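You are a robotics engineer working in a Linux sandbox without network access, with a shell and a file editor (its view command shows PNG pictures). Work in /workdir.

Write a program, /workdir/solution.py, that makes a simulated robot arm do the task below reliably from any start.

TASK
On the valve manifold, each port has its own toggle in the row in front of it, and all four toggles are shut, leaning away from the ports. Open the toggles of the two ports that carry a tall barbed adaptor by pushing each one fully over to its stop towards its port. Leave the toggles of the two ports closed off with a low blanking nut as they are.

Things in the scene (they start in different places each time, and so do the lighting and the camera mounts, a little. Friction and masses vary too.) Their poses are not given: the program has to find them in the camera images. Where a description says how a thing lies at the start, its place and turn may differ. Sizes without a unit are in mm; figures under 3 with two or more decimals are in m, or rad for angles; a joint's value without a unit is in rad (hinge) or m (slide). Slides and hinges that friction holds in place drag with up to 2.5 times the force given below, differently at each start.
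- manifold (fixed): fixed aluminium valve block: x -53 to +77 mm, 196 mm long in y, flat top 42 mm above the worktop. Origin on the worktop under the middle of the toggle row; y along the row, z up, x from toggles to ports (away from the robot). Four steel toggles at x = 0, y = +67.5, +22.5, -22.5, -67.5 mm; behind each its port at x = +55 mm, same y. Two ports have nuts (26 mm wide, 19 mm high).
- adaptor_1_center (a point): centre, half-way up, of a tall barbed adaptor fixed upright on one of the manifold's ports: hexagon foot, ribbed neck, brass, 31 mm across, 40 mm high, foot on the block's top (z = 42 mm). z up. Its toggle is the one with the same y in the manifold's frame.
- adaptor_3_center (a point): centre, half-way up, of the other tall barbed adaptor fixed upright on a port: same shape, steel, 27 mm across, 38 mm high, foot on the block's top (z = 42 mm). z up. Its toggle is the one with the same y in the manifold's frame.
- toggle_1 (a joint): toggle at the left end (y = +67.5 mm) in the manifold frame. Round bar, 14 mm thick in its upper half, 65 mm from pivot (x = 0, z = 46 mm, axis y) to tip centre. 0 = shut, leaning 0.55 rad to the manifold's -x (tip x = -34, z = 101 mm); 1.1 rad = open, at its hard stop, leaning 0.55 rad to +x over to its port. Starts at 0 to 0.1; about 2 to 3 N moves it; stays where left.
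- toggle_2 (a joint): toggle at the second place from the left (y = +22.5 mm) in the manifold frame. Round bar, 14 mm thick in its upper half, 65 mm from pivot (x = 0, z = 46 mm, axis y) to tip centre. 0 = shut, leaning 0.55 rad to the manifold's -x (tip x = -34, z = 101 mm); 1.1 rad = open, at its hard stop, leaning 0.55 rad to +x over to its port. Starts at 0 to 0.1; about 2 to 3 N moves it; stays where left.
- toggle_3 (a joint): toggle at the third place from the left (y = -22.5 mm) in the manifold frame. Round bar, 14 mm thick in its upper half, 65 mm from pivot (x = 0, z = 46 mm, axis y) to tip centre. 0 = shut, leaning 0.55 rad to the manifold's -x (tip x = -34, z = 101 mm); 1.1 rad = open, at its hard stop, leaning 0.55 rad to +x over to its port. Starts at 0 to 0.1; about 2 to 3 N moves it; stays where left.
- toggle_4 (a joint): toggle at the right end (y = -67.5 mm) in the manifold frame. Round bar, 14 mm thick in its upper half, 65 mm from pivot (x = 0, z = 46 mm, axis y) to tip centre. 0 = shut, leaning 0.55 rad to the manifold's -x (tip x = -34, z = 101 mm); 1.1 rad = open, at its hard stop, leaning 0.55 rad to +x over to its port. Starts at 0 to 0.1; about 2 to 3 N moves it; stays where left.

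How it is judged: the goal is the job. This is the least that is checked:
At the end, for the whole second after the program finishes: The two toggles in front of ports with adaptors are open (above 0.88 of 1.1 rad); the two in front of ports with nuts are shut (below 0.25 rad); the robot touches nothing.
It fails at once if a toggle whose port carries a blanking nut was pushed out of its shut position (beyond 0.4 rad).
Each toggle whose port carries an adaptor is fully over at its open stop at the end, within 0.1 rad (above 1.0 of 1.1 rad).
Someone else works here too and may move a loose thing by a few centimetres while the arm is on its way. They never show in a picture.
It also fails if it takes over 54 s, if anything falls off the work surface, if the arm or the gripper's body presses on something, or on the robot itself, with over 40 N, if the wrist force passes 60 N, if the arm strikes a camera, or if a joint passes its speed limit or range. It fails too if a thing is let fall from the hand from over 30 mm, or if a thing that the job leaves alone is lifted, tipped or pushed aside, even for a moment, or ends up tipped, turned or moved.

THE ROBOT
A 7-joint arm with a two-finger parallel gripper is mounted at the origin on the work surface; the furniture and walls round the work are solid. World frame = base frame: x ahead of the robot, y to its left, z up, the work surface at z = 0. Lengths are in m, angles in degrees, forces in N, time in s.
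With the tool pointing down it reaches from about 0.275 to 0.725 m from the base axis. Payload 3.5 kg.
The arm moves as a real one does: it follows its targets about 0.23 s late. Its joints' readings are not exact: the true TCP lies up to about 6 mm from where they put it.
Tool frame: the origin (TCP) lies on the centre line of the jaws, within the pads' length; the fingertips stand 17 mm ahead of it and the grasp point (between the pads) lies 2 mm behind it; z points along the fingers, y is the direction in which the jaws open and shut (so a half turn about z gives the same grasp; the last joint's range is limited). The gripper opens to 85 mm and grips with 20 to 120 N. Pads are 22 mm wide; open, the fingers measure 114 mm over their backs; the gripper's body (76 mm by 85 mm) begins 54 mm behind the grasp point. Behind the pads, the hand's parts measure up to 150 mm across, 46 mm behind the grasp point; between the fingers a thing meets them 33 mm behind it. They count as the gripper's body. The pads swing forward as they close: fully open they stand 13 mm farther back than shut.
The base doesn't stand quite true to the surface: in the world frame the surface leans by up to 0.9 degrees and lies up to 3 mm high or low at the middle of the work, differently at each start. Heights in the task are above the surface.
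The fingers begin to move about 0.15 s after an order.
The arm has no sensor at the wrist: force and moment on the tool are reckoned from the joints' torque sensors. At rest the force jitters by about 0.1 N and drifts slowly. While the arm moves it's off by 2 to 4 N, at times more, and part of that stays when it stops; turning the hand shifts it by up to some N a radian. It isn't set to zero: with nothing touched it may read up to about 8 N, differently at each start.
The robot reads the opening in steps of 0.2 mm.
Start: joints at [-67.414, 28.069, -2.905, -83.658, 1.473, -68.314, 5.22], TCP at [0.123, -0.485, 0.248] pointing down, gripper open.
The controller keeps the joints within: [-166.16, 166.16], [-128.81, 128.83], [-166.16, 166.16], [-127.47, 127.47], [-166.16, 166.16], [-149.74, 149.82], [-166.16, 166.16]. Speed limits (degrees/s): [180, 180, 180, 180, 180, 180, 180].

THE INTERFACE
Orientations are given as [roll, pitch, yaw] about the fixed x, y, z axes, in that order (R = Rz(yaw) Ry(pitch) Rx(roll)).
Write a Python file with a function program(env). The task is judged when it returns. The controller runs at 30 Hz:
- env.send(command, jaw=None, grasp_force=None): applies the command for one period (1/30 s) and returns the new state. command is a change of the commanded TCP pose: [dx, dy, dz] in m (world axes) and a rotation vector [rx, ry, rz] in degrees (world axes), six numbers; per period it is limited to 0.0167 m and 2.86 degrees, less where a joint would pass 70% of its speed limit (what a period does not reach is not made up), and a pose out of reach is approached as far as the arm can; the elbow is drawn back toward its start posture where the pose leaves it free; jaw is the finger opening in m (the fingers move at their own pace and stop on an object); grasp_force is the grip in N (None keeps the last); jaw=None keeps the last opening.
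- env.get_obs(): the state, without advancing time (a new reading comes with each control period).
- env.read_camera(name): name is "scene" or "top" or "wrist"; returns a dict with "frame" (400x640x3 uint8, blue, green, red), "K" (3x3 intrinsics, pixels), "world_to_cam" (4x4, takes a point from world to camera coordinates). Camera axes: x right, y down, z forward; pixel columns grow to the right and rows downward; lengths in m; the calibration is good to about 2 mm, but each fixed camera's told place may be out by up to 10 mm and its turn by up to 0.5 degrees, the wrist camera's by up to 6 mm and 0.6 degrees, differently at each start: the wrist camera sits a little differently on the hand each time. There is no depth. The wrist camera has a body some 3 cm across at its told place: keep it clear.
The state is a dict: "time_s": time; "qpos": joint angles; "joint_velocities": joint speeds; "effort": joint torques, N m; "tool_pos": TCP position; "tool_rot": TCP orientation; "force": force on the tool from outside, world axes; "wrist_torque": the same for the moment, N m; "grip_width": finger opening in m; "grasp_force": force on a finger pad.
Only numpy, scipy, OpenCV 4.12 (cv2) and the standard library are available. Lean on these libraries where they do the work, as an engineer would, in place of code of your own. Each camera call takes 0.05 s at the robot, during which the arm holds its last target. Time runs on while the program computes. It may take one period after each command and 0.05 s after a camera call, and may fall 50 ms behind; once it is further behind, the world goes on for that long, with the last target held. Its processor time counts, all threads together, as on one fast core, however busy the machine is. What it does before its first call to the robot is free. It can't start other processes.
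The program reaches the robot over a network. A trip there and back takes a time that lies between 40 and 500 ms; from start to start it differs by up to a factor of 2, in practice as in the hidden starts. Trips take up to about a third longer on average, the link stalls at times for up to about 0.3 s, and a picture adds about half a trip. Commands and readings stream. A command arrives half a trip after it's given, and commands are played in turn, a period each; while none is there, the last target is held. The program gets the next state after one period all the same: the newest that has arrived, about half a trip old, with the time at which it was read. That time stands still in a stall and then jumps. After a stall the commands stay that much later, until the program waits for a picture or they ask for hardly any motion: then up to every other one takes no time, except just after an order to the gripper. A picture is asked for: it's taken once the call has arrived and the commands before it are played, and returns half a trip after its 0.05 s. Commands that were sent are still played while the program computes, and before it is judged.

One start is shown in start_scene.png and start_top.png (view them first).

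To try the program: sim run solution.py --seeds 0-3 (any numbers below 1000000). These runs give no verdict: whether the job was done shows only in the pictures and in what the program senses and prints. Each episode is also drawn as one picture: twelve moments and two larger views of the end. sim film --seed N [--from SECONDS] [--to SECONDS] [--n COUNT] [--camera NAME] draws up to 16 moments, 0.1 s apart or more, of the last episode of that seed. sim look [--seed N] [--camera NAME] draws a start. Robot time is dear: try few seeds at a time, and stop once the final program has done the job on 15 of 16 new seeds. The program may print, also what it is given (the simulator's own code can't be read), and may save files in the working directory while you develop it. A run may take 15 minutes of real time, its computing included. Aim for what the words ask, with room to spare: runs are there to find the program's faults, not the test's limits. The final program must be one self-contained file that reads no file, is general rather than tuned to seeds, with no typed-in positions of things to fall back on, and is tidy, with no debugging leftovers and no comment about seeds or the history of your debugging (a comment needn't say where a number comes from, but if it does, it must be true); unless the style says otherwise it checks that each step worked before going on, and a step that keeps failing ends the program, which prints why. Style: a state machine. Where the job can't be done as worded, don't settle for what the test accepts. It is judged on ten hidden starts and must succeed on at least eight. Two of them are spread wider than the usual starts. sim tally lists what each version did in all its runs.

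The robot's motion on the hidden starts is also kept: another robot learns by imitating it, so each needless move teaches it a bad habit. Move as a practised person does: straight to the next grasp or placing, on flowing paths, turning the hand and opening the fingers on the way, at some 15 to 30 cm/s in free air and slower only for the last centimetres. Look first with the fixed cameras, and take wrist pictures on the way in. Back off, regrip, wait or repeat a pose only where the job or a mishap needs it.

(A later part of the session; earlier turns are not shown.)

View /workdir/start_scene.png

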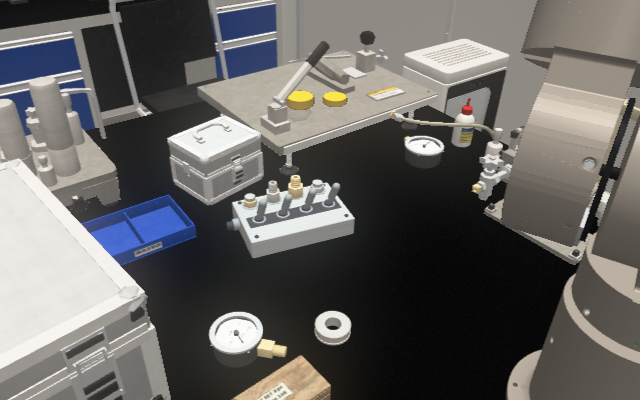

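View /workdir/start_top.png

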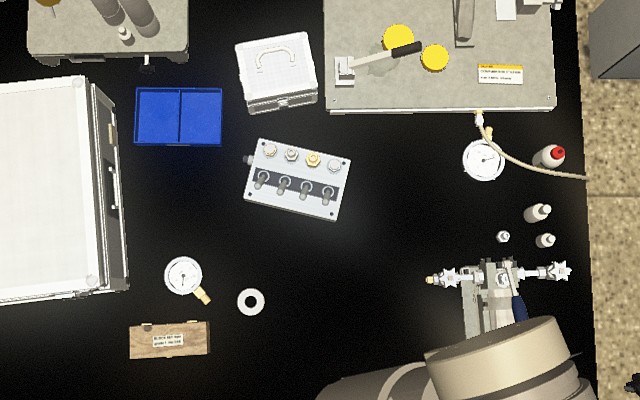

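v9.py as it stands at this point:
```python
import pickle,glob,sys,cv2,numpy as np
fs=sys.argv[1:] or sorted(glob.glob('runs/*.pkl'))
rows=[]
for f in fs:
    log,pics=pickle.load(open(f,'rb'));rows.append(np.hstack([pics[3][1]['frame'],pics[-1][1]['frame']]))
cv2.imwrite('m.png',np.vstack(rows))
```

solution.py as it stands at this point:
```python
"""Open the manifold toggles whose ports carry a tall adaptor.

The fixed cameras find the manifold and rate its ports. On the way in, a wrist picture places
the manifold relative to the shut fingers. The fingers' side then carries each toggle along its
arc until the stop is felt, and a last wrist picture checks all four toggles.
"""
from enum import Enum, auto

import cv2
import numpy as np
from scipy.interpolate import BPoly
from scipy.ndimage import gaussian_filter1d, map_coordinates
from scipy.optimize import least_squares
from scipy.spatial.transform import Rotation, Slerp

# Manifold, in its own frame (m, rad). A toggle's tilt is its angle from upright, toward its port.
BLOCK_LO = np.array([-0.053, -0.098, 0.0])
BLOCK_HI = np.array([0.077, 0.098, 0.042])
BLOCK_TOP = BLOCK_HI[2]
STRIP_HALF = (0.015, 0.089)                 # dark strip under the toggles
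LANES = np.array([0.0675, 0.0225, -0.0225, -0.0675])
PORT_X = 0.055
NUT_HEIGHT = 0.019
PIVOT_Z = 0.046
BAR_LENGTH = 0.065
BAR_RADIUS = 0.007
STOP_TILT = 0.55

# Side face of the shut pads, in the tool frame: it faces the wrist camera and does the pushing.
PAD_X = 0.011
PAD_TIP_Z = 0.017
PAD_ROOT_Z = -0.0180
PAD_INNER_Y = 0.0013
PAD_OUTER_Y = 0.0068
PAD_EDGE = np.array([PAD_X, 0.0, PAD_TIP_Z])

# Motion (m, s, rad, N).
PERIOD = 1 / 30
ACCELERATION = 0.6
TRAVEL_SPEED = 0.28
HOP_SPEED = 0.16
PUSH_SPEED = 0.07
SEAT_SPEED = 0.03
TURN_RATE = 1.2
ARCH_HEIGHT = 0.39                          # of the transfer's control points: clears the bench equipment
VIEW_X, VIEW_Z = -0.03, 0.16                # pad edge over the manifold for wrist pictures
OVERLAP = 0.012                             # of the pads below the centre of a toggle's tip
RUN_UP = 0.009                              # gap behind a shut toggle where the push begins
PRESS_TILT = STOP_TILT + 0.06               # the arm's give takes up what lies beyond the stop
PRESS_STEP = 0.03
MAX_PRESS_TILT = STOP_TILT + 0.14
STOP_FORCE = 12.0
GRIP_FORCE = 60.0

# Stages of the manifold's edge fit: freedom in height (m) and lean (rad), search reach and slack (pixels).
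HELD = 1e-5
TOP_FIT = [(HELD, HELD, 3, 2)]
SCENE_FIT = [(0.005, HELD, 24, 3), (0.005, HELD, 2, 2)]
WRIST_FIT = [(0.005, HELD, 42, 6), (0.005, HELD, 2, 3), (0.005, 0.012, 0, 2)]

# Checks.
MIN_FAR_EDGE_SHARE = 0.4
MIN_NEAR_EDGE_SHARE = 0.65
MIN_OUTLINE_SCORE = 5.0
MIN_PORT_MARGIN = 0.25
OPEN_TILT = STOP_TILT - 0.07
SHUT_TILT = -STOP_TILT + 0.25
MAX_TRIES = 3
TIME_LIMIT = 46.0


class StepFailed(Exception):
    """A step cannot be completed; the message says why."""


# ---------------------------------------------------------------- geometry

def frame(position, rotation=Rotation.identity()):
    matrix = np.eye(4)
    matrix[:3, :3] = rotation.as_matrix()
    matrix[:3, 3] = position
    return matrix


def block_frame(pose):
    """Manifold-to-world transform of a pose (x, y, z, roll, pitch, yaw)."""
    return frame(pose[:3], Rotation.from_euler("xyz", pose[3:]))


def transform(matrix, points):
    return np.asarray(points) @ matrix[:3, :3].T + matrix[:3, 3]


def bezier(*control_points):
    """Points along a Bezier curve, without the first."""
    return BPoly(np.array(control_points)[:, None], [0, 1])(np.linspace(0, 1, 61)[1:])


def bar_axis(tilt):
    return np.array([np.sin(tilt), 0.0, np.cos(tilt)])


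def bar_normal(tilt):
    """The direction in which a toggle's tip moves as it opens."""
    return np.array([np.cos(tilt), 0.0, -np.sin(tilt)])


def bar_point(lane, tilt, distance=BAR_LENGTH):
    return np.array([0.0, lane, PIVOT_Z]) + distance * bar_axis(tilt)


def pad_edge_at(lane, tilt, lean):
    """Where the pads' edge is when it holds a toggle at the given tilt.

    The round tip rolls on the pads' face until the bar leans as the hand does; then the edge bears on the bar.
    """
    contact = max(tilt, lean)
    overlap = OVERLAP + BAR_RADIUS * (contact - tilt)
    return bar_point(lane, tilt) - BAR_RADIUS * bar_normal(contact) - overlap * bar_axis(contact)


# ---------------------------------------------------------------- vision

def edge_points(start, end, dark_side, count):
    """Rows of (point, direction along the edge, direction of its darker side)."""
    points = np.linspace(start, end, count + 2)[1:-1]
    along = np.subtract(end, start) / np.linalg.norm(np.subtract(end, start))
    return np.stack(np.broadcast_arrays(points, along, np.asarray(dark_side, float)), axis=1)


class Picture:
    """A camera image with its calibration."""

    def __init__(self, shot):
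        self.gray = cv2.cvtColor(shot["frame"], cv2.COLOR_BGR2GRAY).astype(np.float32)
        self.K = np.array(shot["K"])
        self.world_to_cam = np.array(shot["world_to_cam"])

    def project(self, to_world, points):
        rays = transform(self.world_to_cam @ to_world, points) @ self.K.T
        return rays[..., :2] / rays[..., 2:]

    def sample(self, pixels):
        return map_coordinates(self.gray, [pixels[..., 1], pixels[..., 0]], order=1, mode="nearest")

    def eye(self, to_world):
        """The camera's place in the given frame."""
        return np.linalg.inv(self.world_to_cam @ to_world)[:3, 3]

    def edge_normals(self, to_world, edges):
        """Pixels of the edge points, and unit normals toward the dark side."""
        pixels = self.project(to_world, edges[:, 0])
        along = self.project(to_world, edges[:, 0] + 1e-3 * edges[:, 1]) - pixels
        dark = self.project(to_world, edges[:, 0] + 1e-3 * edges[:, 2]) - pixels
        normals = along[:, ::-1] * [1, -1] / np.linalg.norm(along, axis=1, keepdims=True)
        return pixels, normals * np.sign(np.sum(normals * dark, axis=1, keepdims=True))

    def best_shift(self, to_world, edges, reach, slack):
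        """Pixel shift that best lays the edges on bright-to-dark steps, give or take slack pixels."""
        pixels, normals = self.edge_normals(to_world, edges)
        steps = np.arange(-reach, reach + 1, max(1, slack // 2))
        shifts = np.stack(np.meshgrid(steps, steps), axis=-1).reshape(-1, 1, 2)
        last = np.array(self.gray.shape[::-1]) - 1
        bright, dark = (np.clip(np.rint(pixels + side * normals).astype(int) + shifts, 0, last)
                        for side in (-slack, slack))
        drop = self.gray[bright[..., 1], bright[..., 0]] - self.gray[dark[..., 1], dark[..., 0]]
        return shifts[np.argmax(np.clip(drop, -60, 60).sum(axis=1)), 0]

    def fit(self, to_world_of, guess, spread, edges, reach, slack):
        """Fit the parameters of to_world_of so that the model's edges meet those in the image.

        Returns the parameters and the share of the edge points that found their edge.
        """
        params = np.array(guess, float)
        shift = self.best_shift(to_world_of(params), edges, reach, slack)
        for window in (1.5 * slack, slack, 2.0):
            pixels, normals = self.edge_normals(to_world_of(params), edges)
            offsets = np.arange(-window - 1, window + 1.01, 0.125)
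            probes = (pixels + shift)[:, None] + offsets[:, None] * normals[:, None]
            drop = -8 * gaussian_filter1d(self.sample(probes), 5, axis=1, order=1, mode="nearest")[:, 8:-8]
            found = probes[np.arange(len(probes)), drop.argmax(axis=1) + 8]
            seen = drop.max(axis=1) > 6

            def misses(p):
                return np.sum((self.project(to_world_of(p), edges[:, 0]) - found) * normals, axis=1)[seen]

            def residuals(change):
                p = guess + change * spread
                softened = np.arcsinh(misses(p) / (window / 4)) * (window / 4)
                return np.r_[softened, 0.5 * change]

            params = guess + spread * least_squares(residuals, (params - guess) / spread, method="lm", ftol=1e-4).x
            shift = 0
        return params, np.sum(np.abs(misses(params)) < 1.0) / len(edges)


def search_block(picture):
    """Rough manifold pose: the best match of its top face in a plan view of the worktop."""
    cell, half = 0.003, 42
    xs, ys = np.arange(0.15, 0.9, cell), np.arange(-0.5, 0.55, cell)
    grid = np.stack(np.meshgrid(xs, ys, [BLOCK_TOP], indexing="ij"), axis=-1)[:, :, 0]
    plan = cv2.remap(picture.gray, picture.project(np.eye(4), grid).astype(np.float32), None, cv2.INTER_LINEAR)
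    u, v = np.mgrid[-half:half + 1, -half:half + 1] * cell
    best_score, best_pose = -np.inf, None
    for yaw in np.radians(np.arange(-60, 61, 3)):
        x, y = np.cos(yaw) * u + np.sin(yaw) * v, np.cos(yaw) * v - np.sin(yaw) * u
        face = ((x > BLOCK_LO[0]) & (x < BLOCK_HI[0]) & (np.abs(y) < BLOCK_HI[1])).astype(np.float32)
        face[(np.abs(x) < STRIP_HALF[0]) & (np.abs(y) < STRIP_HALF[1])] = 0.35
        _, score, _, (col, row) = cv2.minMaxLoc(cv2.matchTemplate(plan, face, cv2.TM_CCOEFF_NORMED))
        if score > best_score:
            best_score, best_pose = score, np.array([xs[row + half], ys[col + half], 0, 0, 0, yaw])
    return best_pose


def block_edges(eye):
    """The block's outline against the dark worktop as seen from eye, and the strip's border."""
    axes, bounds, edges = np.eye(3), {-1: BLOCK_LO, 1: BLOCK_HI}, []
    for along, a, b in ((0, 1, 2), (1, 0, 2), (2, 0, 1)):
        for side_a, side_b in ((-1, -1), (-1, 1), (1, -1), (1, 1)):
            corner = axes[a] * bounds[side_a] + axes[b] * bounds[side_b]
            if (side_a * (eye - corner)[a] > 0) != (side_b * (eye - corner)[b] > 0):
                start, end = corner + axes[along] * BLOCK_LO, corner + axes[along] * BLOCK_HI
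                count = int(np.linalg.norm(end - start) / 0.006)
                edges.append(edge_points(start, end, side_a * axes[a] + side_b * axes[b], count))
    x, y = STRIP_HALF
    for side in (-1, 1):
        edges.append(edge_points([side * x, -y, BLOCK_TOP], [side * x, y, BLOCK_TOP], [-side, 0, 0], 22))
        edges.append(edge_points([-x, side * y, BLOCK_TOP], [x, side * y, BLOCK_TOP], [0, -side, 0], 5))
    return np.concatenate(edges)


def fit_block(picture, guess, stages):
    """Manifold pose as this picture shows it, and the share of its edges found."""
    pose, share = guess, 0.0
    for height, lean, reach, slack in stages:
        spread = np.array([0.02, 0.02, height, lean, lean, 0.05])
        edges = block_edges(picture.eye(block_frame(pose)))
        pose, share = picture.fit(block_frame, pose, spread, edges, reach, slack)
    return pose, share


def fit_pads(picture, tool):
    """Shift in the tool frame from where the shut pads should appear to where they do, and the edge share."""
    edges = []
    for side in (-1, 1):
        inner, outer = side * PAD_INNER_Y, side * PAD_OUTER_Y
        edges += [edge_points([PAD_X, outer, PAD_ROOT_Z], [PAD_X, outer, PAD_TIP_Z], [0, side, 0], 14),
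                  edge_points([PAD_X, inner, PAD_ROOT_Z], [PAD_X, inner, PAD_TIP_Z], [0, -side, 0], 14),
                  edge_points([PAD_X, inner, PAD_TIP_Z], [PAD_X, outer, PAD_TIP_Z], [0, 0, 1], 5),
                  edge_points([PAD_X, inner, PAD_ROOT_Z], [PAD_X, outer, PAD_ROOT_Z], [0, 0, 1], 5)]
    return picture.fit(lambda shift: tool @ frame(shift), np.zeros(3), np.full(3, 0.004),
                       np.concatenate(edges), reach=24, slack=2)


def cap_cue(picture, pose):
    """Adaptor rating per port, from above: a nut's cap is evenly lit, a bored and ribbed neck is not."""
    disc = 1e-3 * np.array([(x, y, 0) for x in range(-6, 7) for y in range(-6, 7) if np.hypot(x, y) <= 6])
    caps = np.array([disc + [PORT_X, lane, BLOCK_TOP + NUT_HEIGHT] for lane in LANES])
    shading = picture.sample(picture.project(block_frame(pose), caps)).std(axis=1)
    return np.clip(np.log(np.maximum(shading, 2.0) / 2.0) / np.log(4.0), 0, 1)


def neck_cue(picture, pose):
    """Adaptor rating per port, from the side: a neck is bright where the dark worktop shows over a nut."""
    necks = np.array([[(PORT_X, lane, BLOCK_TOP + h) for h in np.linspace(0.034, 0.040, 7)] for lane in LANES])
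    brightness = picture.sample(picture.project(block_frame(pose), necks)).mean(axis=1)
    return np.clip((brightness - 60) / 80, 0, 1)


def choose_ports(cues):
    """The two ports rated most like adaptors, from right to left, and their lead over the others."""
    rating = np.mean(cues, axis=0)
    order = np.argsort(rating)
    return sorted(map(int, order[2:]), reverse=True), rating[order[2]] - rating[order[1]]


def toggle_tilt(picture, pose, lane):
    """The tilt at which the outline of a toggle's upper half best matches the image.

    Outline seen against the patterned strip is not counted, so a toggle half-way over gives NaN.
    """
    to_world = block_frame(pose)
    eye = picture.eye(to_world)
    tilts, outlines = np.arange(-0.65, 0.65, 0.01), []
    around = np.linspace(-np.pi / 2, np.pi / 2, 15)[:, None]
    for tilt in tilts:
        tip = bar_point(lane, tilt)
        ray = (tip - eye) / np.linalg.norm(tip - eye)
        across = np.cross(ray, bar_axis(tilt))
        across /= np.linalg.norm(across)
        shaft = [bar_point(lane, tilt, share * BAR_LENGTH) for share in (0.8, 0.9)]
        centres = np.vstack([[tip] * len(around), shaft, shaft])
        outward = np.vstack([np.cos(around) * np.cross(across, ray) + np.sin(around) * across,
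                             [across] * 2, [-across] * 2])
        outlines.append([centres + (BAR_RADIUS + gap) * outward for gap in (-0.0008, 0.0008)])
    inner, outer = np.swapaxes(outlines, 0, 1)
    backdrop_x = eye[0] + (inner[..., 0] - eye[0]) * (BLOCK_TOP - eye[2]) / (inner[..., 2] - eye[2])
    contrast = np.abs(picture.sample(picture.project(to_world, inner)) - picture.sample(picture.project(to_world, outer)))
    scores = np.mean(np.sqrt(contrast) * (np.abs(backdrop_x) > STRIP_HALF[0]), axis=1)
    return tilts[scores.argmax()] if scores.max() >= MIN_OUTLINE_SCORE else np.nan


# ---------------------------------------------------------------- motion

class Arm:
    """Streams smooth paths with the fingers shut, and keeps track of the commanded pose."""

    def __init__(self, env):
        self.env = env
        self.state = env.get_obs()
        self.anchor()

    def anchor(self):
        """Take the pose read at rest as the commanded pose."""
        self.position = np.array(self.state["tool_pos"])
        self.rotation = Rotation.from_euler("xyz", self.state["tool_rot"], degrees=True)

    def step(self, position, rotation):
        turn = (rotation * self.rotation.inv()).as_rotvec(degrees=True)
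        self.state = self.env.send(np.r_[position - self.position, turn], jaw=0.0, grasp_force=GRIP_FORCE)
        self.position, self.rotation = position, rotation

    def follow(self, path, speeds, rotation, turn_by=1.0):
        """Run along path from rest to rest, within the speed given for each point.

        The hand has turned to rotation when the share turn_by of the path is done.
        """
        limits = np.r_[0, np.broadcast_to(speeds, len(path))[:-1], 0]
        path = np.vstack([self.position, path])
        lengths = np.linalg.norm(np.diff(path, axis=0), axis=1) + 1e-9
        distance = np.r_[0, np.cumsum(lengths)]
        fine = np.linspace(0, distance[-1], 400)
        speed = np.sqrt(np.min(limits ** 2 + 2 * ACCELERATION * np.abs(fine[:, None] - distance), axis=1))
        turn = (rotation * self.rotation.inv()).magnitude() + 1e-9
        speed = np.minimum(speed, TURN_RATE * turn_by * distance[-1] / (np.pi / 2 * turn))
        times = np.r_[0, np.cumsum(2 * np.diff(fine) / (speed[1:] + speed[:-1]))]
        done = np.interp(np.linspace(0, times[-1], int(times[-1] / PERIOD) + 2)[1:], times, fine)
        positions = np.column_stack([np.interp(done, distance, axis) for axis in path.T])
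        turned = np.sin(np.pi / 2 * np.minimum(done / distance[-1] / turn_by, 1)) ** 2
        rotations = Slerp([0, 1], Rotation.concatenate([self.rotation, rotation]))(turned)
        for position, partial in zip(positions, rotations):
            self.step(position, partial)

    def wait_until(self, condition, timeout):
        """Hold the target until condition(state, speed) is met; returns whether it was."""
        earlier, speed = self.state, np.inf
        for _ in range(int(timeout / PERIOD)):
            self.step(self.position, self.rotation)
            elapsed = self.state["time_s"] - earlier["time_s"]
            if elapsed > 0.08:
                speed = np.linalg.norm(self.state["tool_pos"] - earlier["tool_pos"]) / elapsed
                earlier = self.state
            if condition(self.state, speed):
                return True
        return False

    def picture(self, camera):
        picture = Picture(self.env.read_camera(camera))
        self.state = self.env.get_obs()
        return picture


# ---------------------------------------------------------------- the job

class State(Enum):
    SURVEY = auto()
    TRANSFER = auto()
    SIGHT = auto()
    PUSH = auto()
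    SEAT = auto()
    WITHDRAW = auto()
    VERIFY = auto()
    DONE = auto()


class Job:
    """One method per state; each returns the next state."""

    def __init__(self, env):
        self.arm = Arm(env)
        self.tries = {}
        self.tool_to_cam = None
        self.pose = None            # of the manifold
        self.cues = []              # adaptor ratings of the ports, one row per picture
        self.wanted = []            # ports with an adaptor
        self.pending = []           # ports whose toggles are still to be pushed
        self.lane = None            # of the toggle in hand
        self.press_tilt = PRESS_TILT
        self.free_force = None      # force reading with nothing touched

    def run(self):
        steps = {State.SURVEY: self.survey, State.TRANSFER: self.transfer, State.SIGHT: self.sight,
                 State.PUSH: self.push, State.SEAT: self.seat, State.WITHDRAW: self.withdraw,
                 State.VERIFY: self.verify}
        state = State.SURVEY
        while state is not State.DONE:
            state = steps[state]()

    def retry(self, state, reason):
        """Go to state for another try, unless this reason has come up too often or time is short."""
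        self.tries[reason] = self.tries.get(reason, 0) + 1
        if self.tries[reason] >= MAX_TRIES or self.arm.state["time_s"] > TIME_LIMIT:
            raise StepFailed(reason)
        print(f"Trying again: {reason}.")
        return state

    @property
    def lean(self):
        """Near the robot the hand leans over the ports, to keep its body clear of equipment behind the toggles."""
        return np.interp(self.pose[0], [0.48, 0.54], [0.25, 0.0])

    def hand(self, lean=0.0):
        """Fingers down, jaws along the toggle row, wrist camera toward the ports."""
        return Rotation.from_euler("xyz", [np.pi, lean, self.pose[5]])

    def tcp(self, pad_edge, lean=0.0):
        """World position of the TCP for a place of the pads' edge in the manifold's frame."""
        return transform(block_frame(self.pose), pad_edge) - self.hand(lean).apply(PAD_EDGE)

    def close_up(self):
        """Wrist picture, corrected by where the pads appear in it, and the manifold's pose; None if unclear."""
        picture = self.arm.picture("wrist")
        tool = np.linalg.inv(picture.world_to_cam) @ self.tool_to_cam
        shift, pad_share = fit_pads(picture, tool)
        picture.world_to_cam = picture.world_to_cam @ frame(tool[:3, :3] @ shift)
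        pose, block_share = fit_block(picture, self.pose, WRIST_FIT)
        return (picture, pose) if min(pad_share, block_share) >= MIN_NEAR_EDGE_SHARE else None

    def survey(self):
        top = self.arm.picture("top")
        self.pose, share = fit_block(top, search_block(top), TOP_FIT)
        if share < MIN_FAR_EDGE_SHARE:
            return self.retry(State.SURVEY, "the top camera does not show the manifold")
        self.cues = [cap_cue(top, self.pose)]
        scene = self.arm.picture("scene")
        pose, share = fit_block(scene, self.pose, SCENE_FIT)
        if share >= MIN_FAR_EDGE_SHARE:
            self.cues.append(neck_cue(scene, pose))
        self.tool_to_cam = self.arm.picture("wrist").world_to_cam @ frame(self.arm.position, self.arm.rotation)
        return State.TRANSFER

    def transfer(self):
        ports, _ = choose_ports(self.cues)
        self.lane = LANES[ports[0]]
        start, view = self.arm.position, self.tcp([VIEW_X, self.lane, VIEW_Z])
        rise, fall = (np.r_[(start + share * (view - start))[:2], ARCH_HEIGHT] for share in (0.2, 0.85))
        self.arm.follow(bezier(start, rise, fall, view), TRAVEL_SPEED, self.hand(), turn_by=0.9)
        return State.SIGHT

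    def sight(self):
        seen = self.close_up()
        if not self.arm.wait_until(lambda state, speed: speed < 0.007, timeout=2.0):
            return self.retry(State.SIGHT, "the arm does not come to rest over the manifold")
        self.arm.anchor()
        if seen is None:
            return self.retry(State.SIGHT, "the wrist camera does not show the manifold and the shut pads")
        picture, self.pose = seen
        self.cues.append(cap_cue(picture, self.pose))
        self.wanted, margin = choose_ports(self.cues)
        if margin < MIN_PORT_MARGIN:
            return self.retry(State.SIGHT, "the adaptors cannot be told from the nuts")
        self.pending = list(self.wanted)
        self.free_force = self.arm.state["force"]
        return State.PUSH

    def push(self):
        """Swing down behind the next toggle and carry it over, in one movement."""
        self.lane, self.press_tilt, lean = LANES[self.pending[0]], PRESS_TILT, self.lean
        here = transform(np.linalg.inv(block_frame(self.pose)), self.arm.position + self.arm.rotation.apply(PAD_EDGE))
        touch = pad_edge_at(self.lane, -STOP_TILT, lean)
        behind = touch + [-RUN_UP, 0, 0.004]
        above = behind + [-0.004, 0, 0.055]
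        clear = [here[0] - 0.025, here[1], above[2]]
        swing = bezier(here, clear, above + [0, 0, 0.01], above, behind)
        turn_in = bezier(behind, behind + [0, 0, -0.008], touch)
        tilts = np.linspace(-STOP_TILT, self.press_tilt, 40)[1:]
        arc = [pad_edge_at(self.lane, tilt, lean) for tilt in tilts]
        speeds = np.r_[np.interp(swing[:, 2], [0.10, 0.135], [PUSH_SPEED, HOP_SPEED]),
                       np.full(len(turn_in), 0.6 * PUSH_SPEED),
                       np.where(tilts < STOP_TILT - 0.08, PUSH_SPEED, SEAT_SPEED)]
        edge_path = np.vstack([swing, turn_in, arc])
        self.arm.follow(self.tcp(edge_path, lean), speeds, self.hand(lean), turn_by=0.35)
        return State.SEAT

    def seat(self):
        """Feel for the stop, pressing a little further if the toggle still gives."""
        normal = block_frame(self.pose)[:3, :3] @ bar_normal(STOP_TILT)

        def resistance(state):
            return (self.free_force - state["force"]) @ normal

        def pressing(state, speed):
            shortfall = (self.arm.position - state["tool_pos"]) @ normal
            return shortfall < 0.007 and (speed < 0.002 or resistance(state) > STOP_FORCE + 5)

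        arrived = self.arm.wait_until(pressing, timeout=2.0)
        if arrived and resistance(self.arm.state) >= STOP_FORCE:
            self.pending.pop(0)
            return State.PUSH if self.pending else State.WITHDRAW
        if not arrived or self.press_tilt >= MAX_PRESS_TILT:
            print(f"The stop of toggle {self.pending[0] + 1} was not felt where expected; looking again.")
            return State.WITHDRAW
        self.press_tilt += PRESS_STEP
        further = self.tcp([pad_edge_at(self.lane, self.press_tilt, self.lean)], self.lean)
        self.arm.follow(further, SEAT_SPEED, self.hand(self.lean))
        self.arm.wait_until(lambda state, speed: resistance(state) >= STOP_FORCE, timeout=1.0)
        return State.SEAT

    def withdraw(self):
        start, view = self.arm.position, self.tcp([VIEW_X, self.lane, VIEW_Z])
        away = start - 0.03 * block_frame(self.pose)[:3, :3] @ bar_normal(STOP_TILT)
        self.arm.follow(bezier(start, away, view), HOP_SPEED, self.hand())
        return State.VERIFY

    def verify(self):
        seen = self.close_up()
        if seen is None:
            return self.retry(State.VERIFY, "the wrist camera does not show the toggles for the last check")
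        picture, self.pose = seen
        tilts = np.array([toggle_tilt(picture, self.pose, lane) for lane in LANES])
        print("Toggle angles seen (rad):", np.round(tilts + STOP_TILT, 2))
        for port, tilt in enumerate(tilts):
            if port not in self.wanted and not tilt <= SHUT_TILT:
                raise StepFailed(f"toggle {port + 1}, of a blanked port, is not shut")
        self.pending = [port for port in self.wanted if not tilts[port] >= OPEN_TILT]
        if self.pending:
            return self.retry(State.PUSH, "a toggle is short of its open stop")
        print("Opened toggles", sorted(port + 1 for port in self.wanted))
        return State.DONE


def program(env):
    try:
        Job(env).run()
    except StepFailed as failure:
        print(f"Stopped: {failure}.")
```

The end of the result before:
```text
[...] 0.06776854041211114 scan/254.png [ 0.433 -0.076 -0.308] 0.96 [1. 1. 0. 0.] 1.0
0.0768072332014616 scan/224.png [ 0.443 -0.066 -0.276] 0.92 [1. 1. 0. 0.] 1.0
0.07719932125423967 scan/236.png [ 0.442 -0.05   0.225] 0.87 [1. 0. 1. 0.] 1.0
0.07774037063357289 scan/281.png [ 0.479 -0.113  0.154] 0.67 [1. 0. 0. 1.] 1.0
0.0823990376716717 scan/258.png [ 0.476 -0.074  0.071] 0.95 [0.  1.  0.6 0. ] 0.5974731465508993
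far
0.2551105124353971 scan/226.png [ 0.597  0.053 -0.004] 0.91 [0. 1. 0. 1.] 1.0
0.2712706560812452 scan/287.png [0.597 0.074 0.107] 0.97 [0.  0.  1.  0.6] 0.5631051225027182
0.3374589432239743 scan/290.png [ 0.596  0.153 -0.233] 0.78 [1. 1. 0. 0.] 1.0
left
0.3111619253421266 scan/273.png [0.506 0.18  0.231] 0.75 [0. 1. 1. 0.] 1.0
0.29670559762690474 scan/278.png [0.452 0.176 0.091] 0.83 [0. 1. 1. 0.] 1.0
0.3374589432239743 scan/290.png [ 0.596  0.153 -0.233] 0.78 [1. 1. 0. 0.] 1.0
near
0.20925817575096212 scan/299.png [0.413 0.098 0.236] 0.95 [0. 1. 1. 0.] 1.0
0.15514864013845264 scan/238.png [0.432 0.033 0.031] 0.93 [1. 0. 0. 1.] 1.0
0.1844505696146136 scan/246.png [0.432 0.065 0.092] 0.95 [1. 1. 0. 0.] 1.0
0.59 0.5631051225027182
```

```bash
cd /workdir; python3 - <<'E'
s=open('solution.py').read()
s=s.replace("PRESS_TILT = STOP_TILT + 0.06 ","PRESS_TILT = STOP_TILT + 0.065")
s=s.replace('''        self.tool_to_cam = self.arm.picture("wrist").world_to_cam @ frame(''','''        wrist = self.arm.picture("wrist")
        self.arm.anchor()
        self.tool_to_cam = wrist.world_to_cam @ frame(''')
open('solution.py','w').write(s)
E
rm -rf runs; cat solution.py harness.py > exp.py; sim run exp.py --seeds 212,205,226,290; python3 v9.py
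```

View /workdir/m.png

```text
seed 212: ran (11.67 s, 0.21 s of it while the program computed)
  peaks (forces smoothed over 0.04 s; joint_speed as a share of its limit): {'wrist_N': 27.09, 'joint_speed': 0.26}
  printed:
    survey 0.42 [ 455.9 -107.2   -0.    -0.    -0.  -157.6] [0. 1. 0. 1.]
     pads [-8.4 -3.6 -1.5] 0.99
    sight 3.46 [ 458.5 -108.5    2.6   -2.   -11.2 -157.9] [0.   1.   0.   0.82]
    seat 5.99 19.0 3.9 0.61 0.25
    seat 9.29 19.1 3.7 0.61 0.25
     pads [-8.4 -3.6 -1.3] 1.0
    Toggle angles seen (rad): [0.06 1.1  0.07 1.1 ]
    Opened toggles [2, 4]
    verify 10.26 [ 458.6 -108.2    4.8    3.8  -16.5 -158. ] [0.   1.   0.   0.82]
    runs/1799222558646459498.pkl
seed 205: ran (12.07 s, 0.15 s of it while the program computed)
  peaks (forces smoothed over 0.04 s; joint_speed as a share of its limit): {'wrist_N': 25.44, 'joint_speed': 0.26}
  printed:
    survey 0.48 [ 443.5  -85.7   -0.    -0.    -0.  -110.1] [0. 1. 0. 1.]
     pads [ 2.3 -3.4 -1.5] 0.92
    sight 3.76 [ 449.3  -90.9   -0.2   -1.2  -12.4 -122.3] [0.   1.   0.   0.71]
    seat 6.39 18.6 3.3 0.61 0.25
    seat 9.66 18.7 4.0 0.61 0.25
     pads [ 2.6 -3.3 -2.1] 0.97
    Toggle angles seen (rad): [0.04 1.1  0.05 1.1 ]
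    Opened toggles [2, 4]
    verify 10.65 [ 448.4  -89.8   -0.2    5.5  -15.1 -122.7] [0.   1.   0.   0.71]
    runs/1799222558570302874.pkl
seed 226: ran (12.38 s, 0.26 s of it while the program computed)
  peaks (forces smoothed over 0.04 s; joint_speed as a share of its limit): {'wrist_N': 29.18, 'joint_speed': 0.16}
  printed:
    survey 0.45 [602.7  64.2  -0.    0.   -0.   21.4] [0. 1. 1. 1.]
     pads [-5.6 -0.4  2.8] 1.0
    sight 4.09 [597.2  64.9   1.4  -3.9   0.2   2.6] [0.   1.   0.   0.84]
    seat 6.77 17.6 2.6 0.61 0.0
    seat 10.0 18.7 3.6 0.61 0.0
     pads [-5.5 -0.4  2.8] 1.0
    Toggle angles seen (rad): [0.   1.11 0.   1.1 ]
    Opened toggles [2, 4]
    verify 10.97 [596.   65.8   0.9   0.1  -3.6   3.5] [0.   1.   0.   0.84]
    runs/1799222557396971515.pkl
seed 290: ran (12.82 s, 0.27 s of it while the program computed)
  peaks (forces smoothed over 0.04 s; joint_speed as a share of its limit): {'wrist_N': 25.1, 'joint_speed': 0.19}
  printed:
    survey 0.5 [ 563.3  166.5   -0.     0.    -0.  -196.4] [1. 1. 0. 0.]
     pads [-1.9  2.5 -1.7] 1.0
    sight 4.72 [ 580.4  169.2   -0.5   11.7   -0.4 -197.3] [1.   0.85 0.   0.  ]
    seat 7.29 17.2 3.0 0.61 0.0
    seat 10.43 18.7 2.8 0.61 0.0
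     pads [-1.9  2.5 -1.7] 1.0
    Toggle angles seen (rad): [1.1  1.1  0.08 0.07]
    Opened toggles [1, 2]
    verify 11.41 [ 579.6  168.6    0.6   14.3   -2.2 -196.8] [1.   0.85 0.   0.  ]
    runs/1799222557364679361.pkl
seed 205 drawn, picture: /workdir/pics/film_33_205.png
seed 212 drawn, picture: /workdir/pics/film_33_212.png
seed 226 drawn, picture: /workdir/pics/film_33_226.png
seed 290 drawn, picture: /workdir/pics/film_33_290.png
4 run
```

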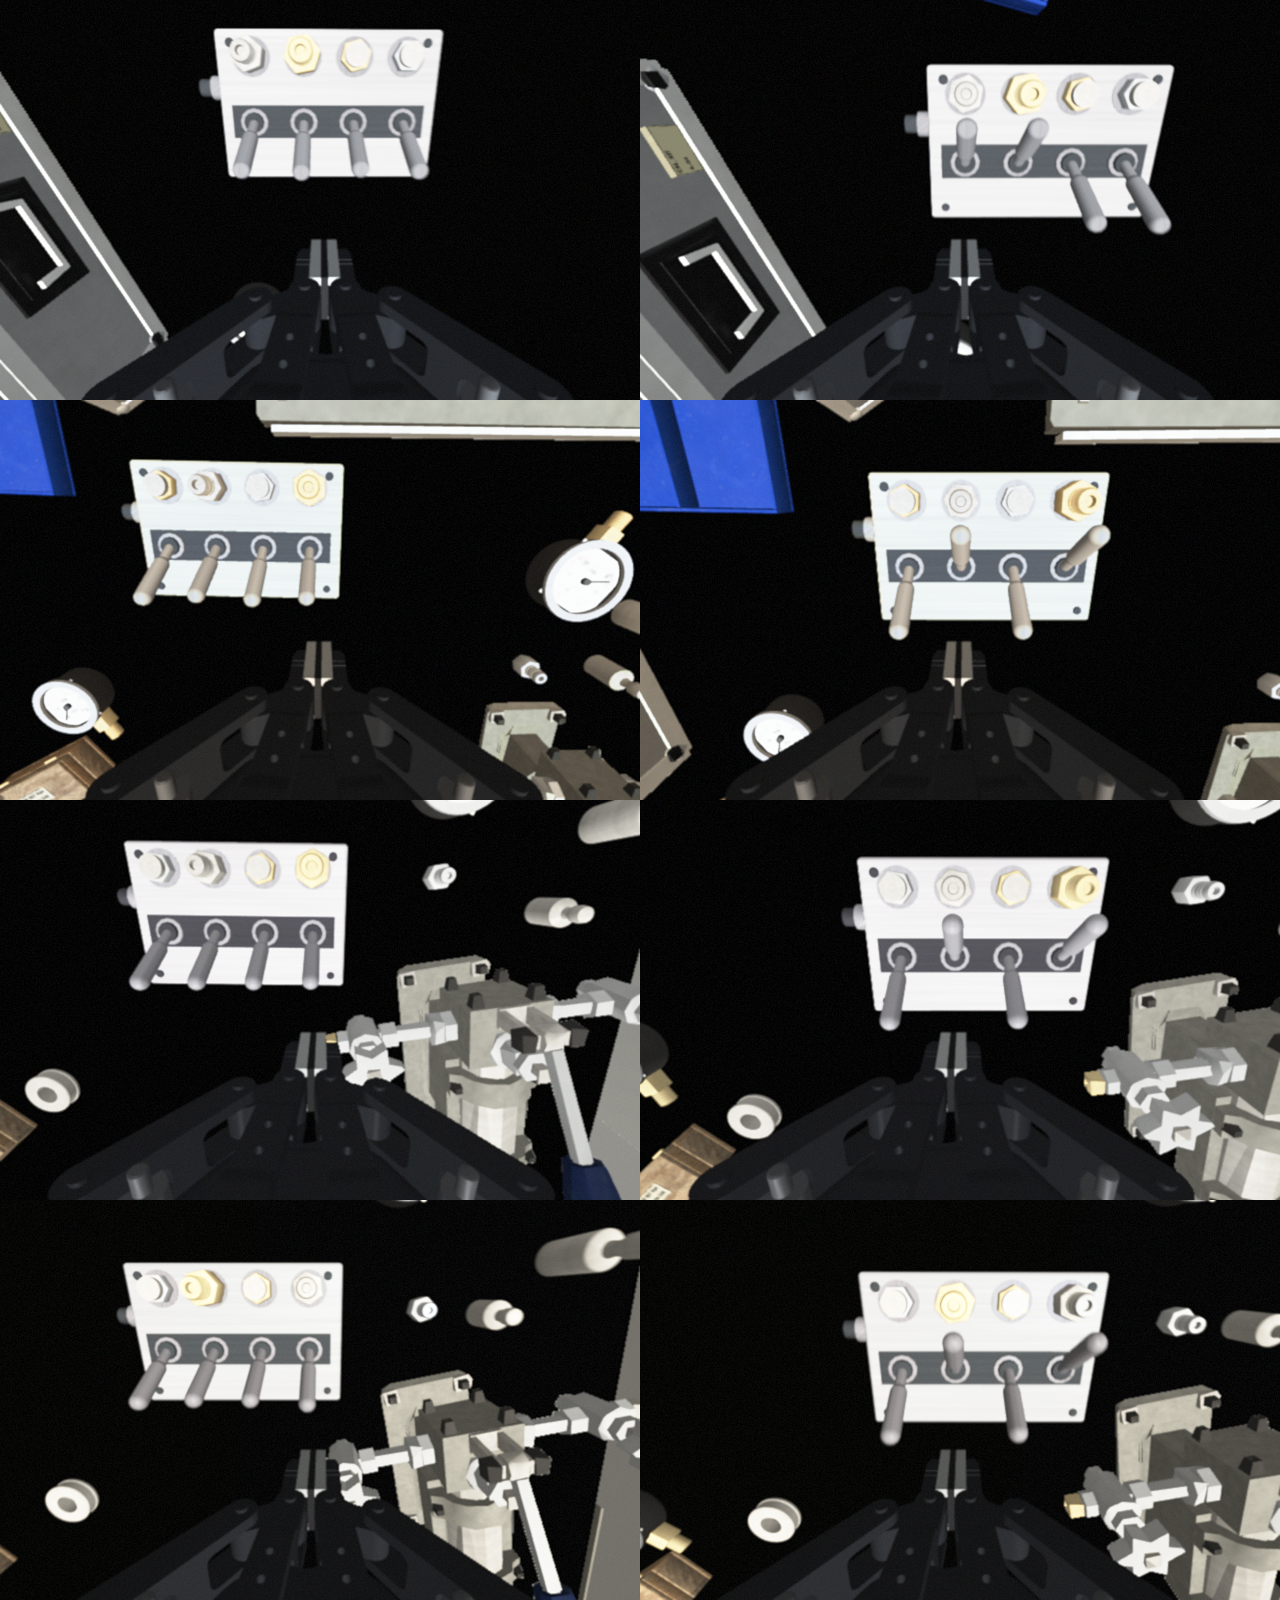

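```bash
cd /workdir; cat > v10.py <<'E'
import pickle,glob,cv2,numpy as np
fs=sorted(glob.glob('runs/*.pkl'));im=np.full((300*len(fs),1500,3),255,np.uint8)
for k,f in enumerate(fs):
    log,pics=pickle.load(open(f,'rb'));O=[l[1] for l in log];t=np.array([o['time_s'] for o in O]);P=np.array([o['tool_pos'] for o in O]);F=np.array([o['force'] for o in O]);F=F-F[pics[3][3]]
    v=np.r_[0,0,np.linalg.norm(P[2:]-P[:-2],axis=1)/np.maximum(t[2:]-t[:-2],1e-3)]
    for y,c in((np.linalg.norm(F,axis=1)*8,(0,0,255)),(v*800,(255,0,0)),(P[:,2]*700,(0,150,0))):
        cv2.polylines(im,[np.c_[t*125,300*k+290-y].astype(np.int32)],False,c,1)
    for n in(0,10,20,30):cv2.line(im,(0,300*k+290-n*8),(1500,300*k+290-n*8),(210,210,210))
cv2.imwrite('m.png',im)
E
python3 v10.py
```

View /workdir/m.png

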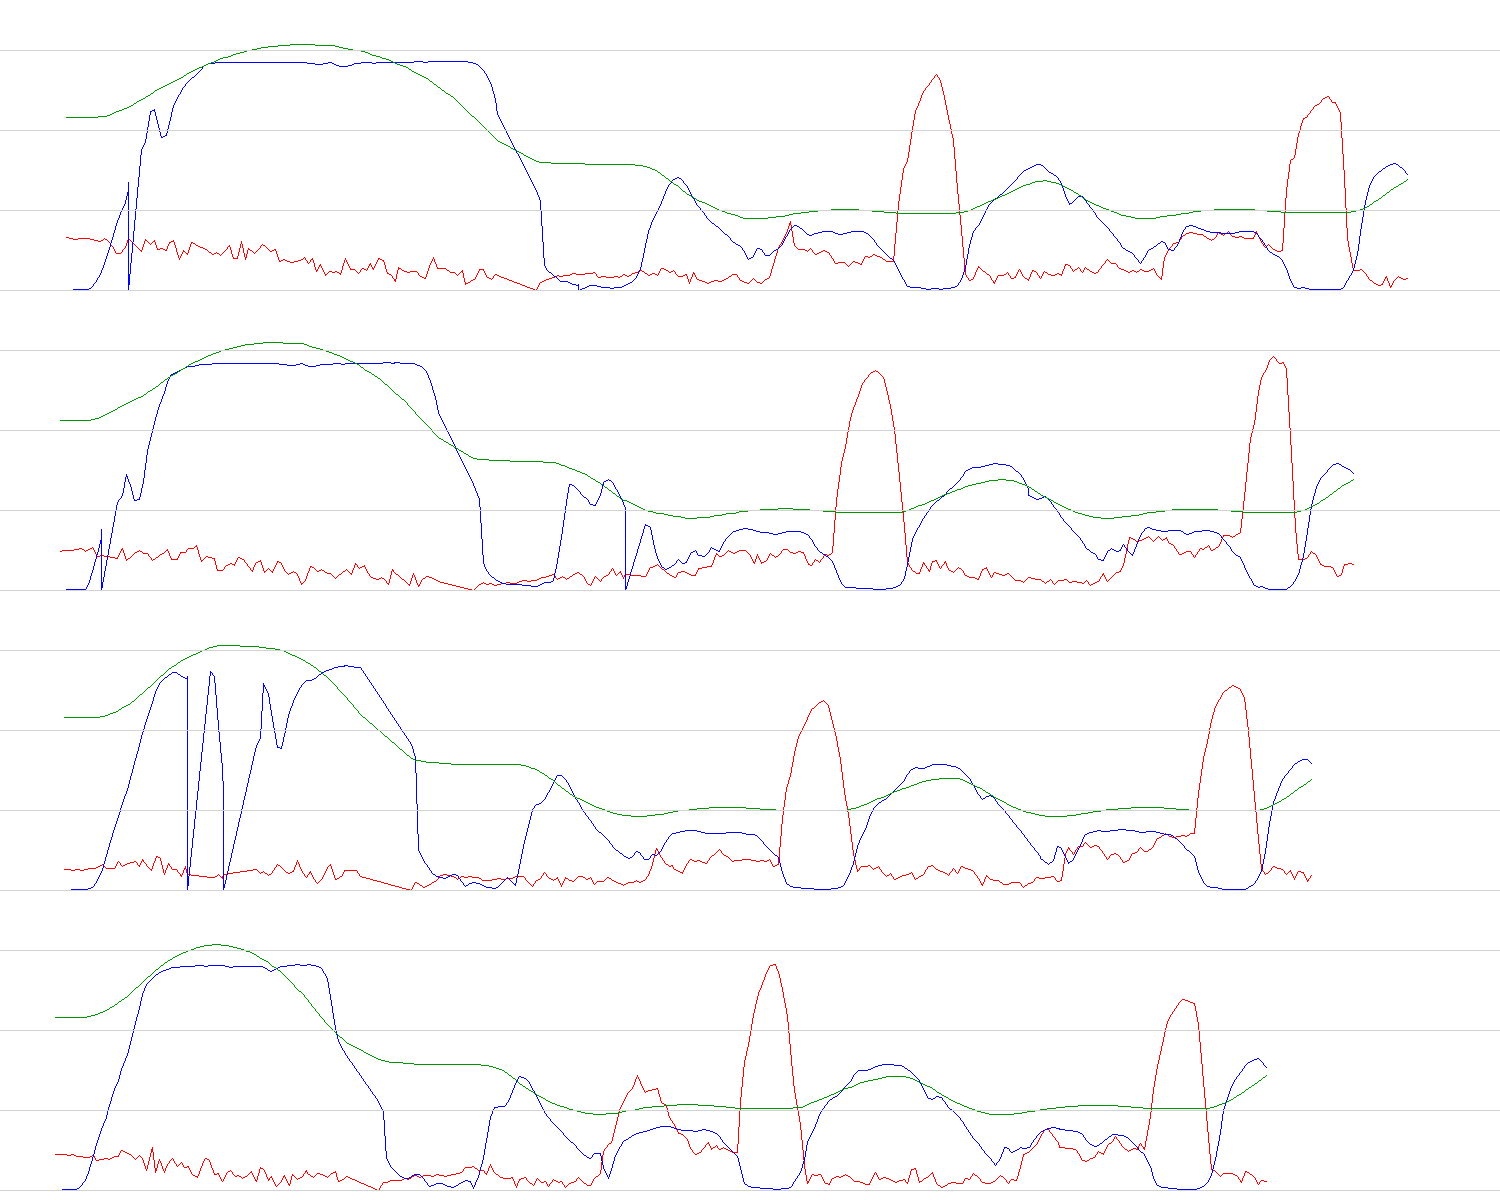

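```bash
cd /workdir; python3 - <<'E'
s=open('solution.py').read()
s=s.replace("STOP_TILT + 0.065","STOP_TILT + 0.055").replace("speed < 0.007","speed < 0.009")
s=s.replace('''    contrast = np.abs(picture.sample(picture.project(to_world, inner)) - picture.sample(picture.project(to_world, outer)))
    scores = np.mean(np.sqrt(contrast) *''','''    inside, outside = (picture.sample(picture.project(to_world, points)) for points in (inner, outer))
    scores = np.mean(np.sqrt(np.abs(inside - outside)) *''')
open('solution.py','w').write(s)
E
cat solution.py harness.py > exp.py; cat >> exp.py <<'E'
_P,_M=PRESS_TILT,MAX_PRESS_TILT;PRESS_TILT,MAX_PRESS_TILT=.36,.38
_v=Job.verify
def _vv(s):
    global PRESS_TILT,MAX_PRESS_TILT
    PRESS_TILT,MAX_PRESS_TILT=_P,_M;return _v(s)
Job.verify=_vv
E
sim run exp.py --seeds 8; sed -n 1,80p solution.py; sed -n '/^class Job/,$p' solution.py; awk 'length>120' solution.py
```

```text
seed 8: ran (17.47 s, 0.23 s of it while the program computed)
  peaks (forces smoothed over 0.04 s; joint_speed as a share of its limit): {'wrist_N': 17.09, 'joint_speed': 0.26}
  printed:
    survey 0.49 [449.8  78.8  -0.   -0.   -0.  200.9] [0. 0. 1. 1.]
     pads [-3.6 -2.3 -1.7] 1.0
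    sight 4.08 [456.4  82.4  -0.4  -6.4  -7.7 190.2] [0. 0. 1. 1.]
    seat 7.84 1.8 -1.2 0.39 0.25
    The stop of toggle 4 was not felt where expected; looking again.
    seat 7.95 1.8 -1.2 0.39 0.25
     pads [-3.7 -2.3 -1.6] 1.0
    Toggle angles seen (rad): [0.06 0.05 0.   1.  ]
    Trying again: a toggle is short of its open stop.
    verify 8.88 [456.3  82.3   0.6  -9.4 -14.6 191. ] [0. 0. 1. 1.]
    seat 11.82 13.2 1.6 0.61 0.25
    seat 15.05 14.5 2.0 0.61 0.25
     pads [-3.8 -2.3 -1.4] 1.0
    Toggle angles seen (rad): [0.04 0.01 1.11 1.11]
    Opened toggles [3, 4]
    verify 16.06 [456.   82.7   0.7  -9.8  -9.9 191. ] [0. 0. 1. 1.]
    runs/1799222605210693884.pkl
seed 8 drawn, picture: /workdir/pics/film_34_8.png
1 run
"""Open the manifold toggles whose ports carry a tall adaptor.

The fixed cameras find the manifold and rate its ports. On the way in, a wrist picture places
the manifold relative to the shut fingers. The fingers' side then carries each toggle along its
arc until the stop is felt, and a last wrist picture checks all four toggles.
"""
from enum import Enum, auto

import cv2
import numpy as np
from scipy.interpolate import BPoly
from scipy.ndimage import gaussian_filter1d, map_coordinates
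from scipy.optimize import least_squares
from scipy.spatial.transform import Rotation, Slerp

# Manifold, in its own frame (m, rad). A toggle's tilt is its angle from upright, toward its port.
BLOCK_LO = np.array([-0.053, -0.098, 0.0])
BLOCK_HI = np.array([0.077, 0.098, 0.042])
BLOCK_TOP = BLOCK_HI[2]
STRIP_HALF = (0.015, 0.089)                 # dark strip under the toggles
LANES = np.array([0.0675, 0.0225, -0.0225, -0.0675])
PORT_X = 0.055
NUT_HEIGHT = 0.019
PIVOT_Z = 0.046
BAR_LENGTH = 0.065
BAR_RADIUS = 0.007
STOP_TILT = 0.55

# Side face of the shut pads, in the tool frame: it faces the wrist camera and does the pushing.
PAD_X = 0.011
PAD_TIP_Z = 0.017
PAD_ROOT_Z = -0.0180
PAD_INNER_Y = 0.0013
PAD_OUTER_Y = 0.0068
PAD_EDGE = np.array([PAD_X, 0.0, PAD_TIP_Z])

# Motion (m, s, rad, N).
PERIOD = 1 / 30
ACCELERATION = 0.6
TRAVEL_SPEED = 0.28
HOP_SPEED = 0.16
PUSH_SPEED = 0.07
SEAT_SPEED = 0.03
TURN_RATE = 1.2
ARCH_HEIGHT = 0.39                          # of the transfer's control points: clears the bench equipment
VIEW_X, VIEW_Z = -0.03, 0.16                # pad edge over the manifold for wrist pictures
OVERLAP = 0.012                             # of the pads below the centre of a toggle's tip
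RUN_UP = 0.009                              # gap behind a shut toggle where the push begins
PRESS_TILT = STOP_TILT + 0.055              # the arm's give takes up what lies beyond the stop
PRESS_STEP = 0.03
MAX_PRESS_TILT = STOP_TILT + 0.14
STOP_FORCE = 12.0
GRIP_FORCE = 60.0

# Stages of the manifold's edge fit: freedom in height (m) and lean (rad), search reach and slack (pixels).
HELD = 1e-5
TOP_FIT = [(HELD, HELD, 3, 2)]
SCENE_FIT = [(0.005, HELD, 24, 3), (0.005, HELD, 2, 2)]
WRIST_FIT = [(0.005, HELD, 42, 6), (0.005, HELD, 2, 3), (0.005, 0.012, 0, 2)]

# Checks.
MIN_FAR_EDGE_SHARE = 0.4
MIN_NEAR_EDGE_SHARE = 0.65
MIN_OUTLINE_SCORE = 5.0
MIN_PORT_MARGIN = 0.25
OPEN_TILT = STOP_TILT - 0.07
SHUT_TILT = -STOP_TILT + 0.25
MAX_TRIES = 3
TIME_LIMIT = 46.0


class StepFailed(Exception):
    """A step cannot be completed; the message says why."""


# ---------------------------------------------------------------- geometry

def frame(position, rotation=Rotation.identity()):
    matrix = np.eye(4)
    matrix[:3, :3] = rotation.as_matrix()
class Job:
    """One method per state; each returns the next state."""

    def __init__(self, env):
        self.arm = Arm(env)
        self.tries = {}
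        self.tool_to_cam = None
        self.pose = None            # of the manifold
        self.cues = []              # adaptor ratings of the ports, one row per picture
        self.wanted = []            # ports with an adaptor
        self.pending = []           # ports whose toggles are still to be pushed
        self.lane = None            # of the toggle in hand
        self.press_tilt = PRESS_TILT
        self.free_force = None      # force reading with nothing touched

    def run(self):
        steps = {State.SURVEY: self.survey, State.TRANSFER: self.transfer, State.SIGHT: self.sight,
                 State.PUSH: self.push, State.SEAT: self.seat, State.WITHDRAW: self.withdraw,
                 State.VERIFY: self.verify}
        state = State.SURVEY
        while state is not State.DONE:
            state = steps[state]()

    def retry(self, state, reason):
        """Go to state for another try, unless this reason has come up too often or time is short."""
        self.tries[reason] = self.tries.get(reason, 0) + 1
        if self.tries[reason] >= MAX_TRIES or self.arm.state["time_s"] > TIME_LIMIT:
            raise StepFailed(reason)
        print(f"Trying again: {reason}.")
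        return state

    @property
    def lean(self):
        """Near the robot the hand leans over the ports, to keep its body clear of equipment behind the toggles."""
        return np.interp(self.pose[0], [0.48, 0.54], [0.25, 0.0])

    def hand(self, lean=0.0):
        """Fingers down, jaws along the toggle row, wrist camera toward the ports."""
        return Rotation.from_euler("xyz", [np.pi, lean, self.pose[5]])

    def tcp(self, pad_edge, lean=0.0):
        """World position of the TCP for a place of the pads' edge in the manifold's frame."""
        return transform(block_frame(self.pose), pad_edge) - self.hand(lean).apply(PAD_EDGE)

    def close_up(self):
        """Wrist picture, corrected by where the pads appear in it, and the manifold's pose; None if unclear."""
        picture = self.arm.picture("wrist")
        tool = np.linalg.inv(picture.world_to_cam) @ self.tool_to_cam
        shift, pad_share = fit_pads(picture, tool)
        picture.world_to_cam = picture.world_to_cam @ frame(tool[:3, :3] @ shift)
        pose, block_share = fit_block(picture, self.pose, WRIST_FIT)
        return (picture, pose) if min(pad_share, block_share) >= MIN_NEAR_EDGE_SHARE else None

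    def survey(self):
        top = self.arm.picture("top")
        self.pose, share = fit_block(top, search_block(top), TOP_FIT)
        if share < MIN_FAR_EDGE_SHARE:
            return self.retry(State.SURVEY, "the top camera does not show the manifold")
        self.cues = [cap_cue(top, self.pose)]
        scene = self.arm.picture("scene")
        pose, share = fit_block(scene, self.pose, SCENE_FIT)
        if share >= MIN_FAR_EDGE_SHARE:
            self.cues.append(neck_cue(scene, pose))
        wrist = self.arm.picture("wrist")
        self.arm.anchor()
        self.tool_to_cam = wrist.world_to_cam @ frame(self.arm.position, self.arm.rotation)
        return State.TRANSFER

    def transfer(self):
        ports, _ = choose_ports(self.cues)
        self.lane = LANES[ports[0]]
        start, view = self.arm.position, self.tcp([VIEW_X, self.lane, VIEW_Z])
        rise, fall = (np.r_[(start + share * (view - start))[:2], ARCH_HEIGHT] for share in (0.2, 0.85))
        self.arm.follow(bezier(start, rise, fall, view), TRAVEL_SPEED, self.hand(), turn_by=0.9)
        return State.SIGHT

    def sight(self):
        seen = self.close_up()
        if not self.arm.wait_until(lambda state, speed: speed < 0.009, timeout=2.0):
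            return self.retry(State.SIGHT, "the arm does not come to rest over the manifold")
        self.arm.anchor()
        if seen is None:
            return self.retry(State.SIGHT, "the wrist camera does not show the manifold and the shut pads")
        picture, self.pose = seen
        self.cues.append(cap_cue(picture, self.pose))
        self.wanted, margin = choose_ports(self.cues)
        if margin < MIN_PORT_MARGIN:
            return self.retry(State.SIGHT, "the adaptors cannot be told from the nuts")
        self.pending = list(self.wanted)
        self.free_force = self.arm.state["force"]
        return State.PUSH

    def push(self):
        """Swing down behind the next toggle and carry it over, in one movement."""
        self.lane, self.press_tilt, lean = LANES[self.pending[0]], PRESS_TILT, self.lean
        here = transform(np.linalg.inv(block_frame(self.pose)), self.arm.position + self.arm.rotation.apply(PAD_EDGE))
        touch = pad_edge_at(self.lane, -STOP_TILT, lean)
        behind = touch + [-RUN_UP, 0, 0.004]
        above = behind + [-0.004, 0, 0.055]
        clear = [here[0] - 0.025, here[1], above[2]]
        swing = bezier(here, clear, above + [0, 0, 0.01], above, behind)
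        turn_in = bezier(behind, behind + [0, 0, -0.008], touch)
        tilts = np.linspace(-STOP_TILT, self.press_tilt, 40)[1:]
        arc = [pad_edge_at(self.lane, tilt, lean) for tilt in tilts]
        speeds = np.r_[np.interp(swing[:, 2], [0.10, 0.135], [PUSH_SPEED, HOP_SPEED]),
                       np.full(len(turn_in), 0.6 * PUSH_SPEED),
                       np.where(tilts < STOP_TILT - 0.08, PUSH_SPEED, SEAT_SPEED)]
        edge_path = np.vstack([swing, turn_in, arc])
        self.arm.follow(self.tcp(edge_path, lean), speeds, self.hand(lean), turn_by=0.35)
        return State.SEAT

    def seat(self):
        """Feel for the stop, pressing a little further if the toggle still gives."""
        normal = block_frame(self.pose)[:3, :3] @ bar_normal(STOP_TILT)

        def resistance(state):
            return (self.free_force - state["force"]) @ normal

        def pressing(state, speed):
            shortfall = (self.arm.position - state["tool_pos"]) @ normal
            return shortfall < 0.007 and (speed < 0.002 or resistance(state) > STOP_FORCE + 5)

        arrived = self.arm.wait_until(pressing, timeout=2.0)
        if arrived and resistance(self.arm.state) >= STOP_FORCE:
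            self.pending.pop(0)
            return State.PUSH if self.pending else State.WITHDRAW
        if not arrived or self.press_tilt >= MAX_PRESS_TILT:
            print(f"The stop of toggle {self.pending[0] + 1} was not felt where expected; looking again.")
            return State.WITHDRAW
        self.press_tilt += PRESS_STEP
        further = self.tcp([pad_edge_at(self.lane, self.press_tilt, self.lean)], self.lean)
        self.arm.follow(further, SEAT_SPEED, self.hand(self.lean))
        self.arm.wait_until(lambda state, speed: resistance(state) >= STOP_FORCE, timeout=1.0)
        return State.SEAT

    def withdraw(self):
        start, view = self.arm.position, self.tcp([VIEW_X, self.lane, VIEW_Z])
        away = start - 0.03 * block_frame(self.pose)[:3, :3] @ bar_normal(STOP_TILT)
        self.arm.follow(bezier(start, away, view), HOP_SPEED, self.hand())
        return State.VERIFY

    def verify(self):
        seen = self.close_up()
        if seen is None:
            return self.retry(State.VERIFY, "the wrist camera does not show the toggles for the last check")
        picture, self.pose = seen
        tilts = np.array([toggle_tilt(picture, self.pose, lane) for lane in LANES])
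        print("Toggle angles seen (rad):", np.round(tilts + STOP_TILT, 2))
        for port, tilt in enumerate(tilts):
            if port not in self.wanted and not tilt <= SHUT_TILT:
                raise StepFailed(f"toggle {port + 1}, of a blanked port, is not shut")
        self.pending = [port for port in self.wanted if not tilts[port] >= OPEN_TILT]
        if self.pending:
            return self.retry(State.PUSH, "a toggle is short of its open stop")
        print("Opened toggles", sorted(port + 1 for port in self.wanted))
        return State.DONE


def program(env):
    try:
        Job(env).run()
    except StepFailed as failure:
        print(f"Stopped: {failure}.")
```

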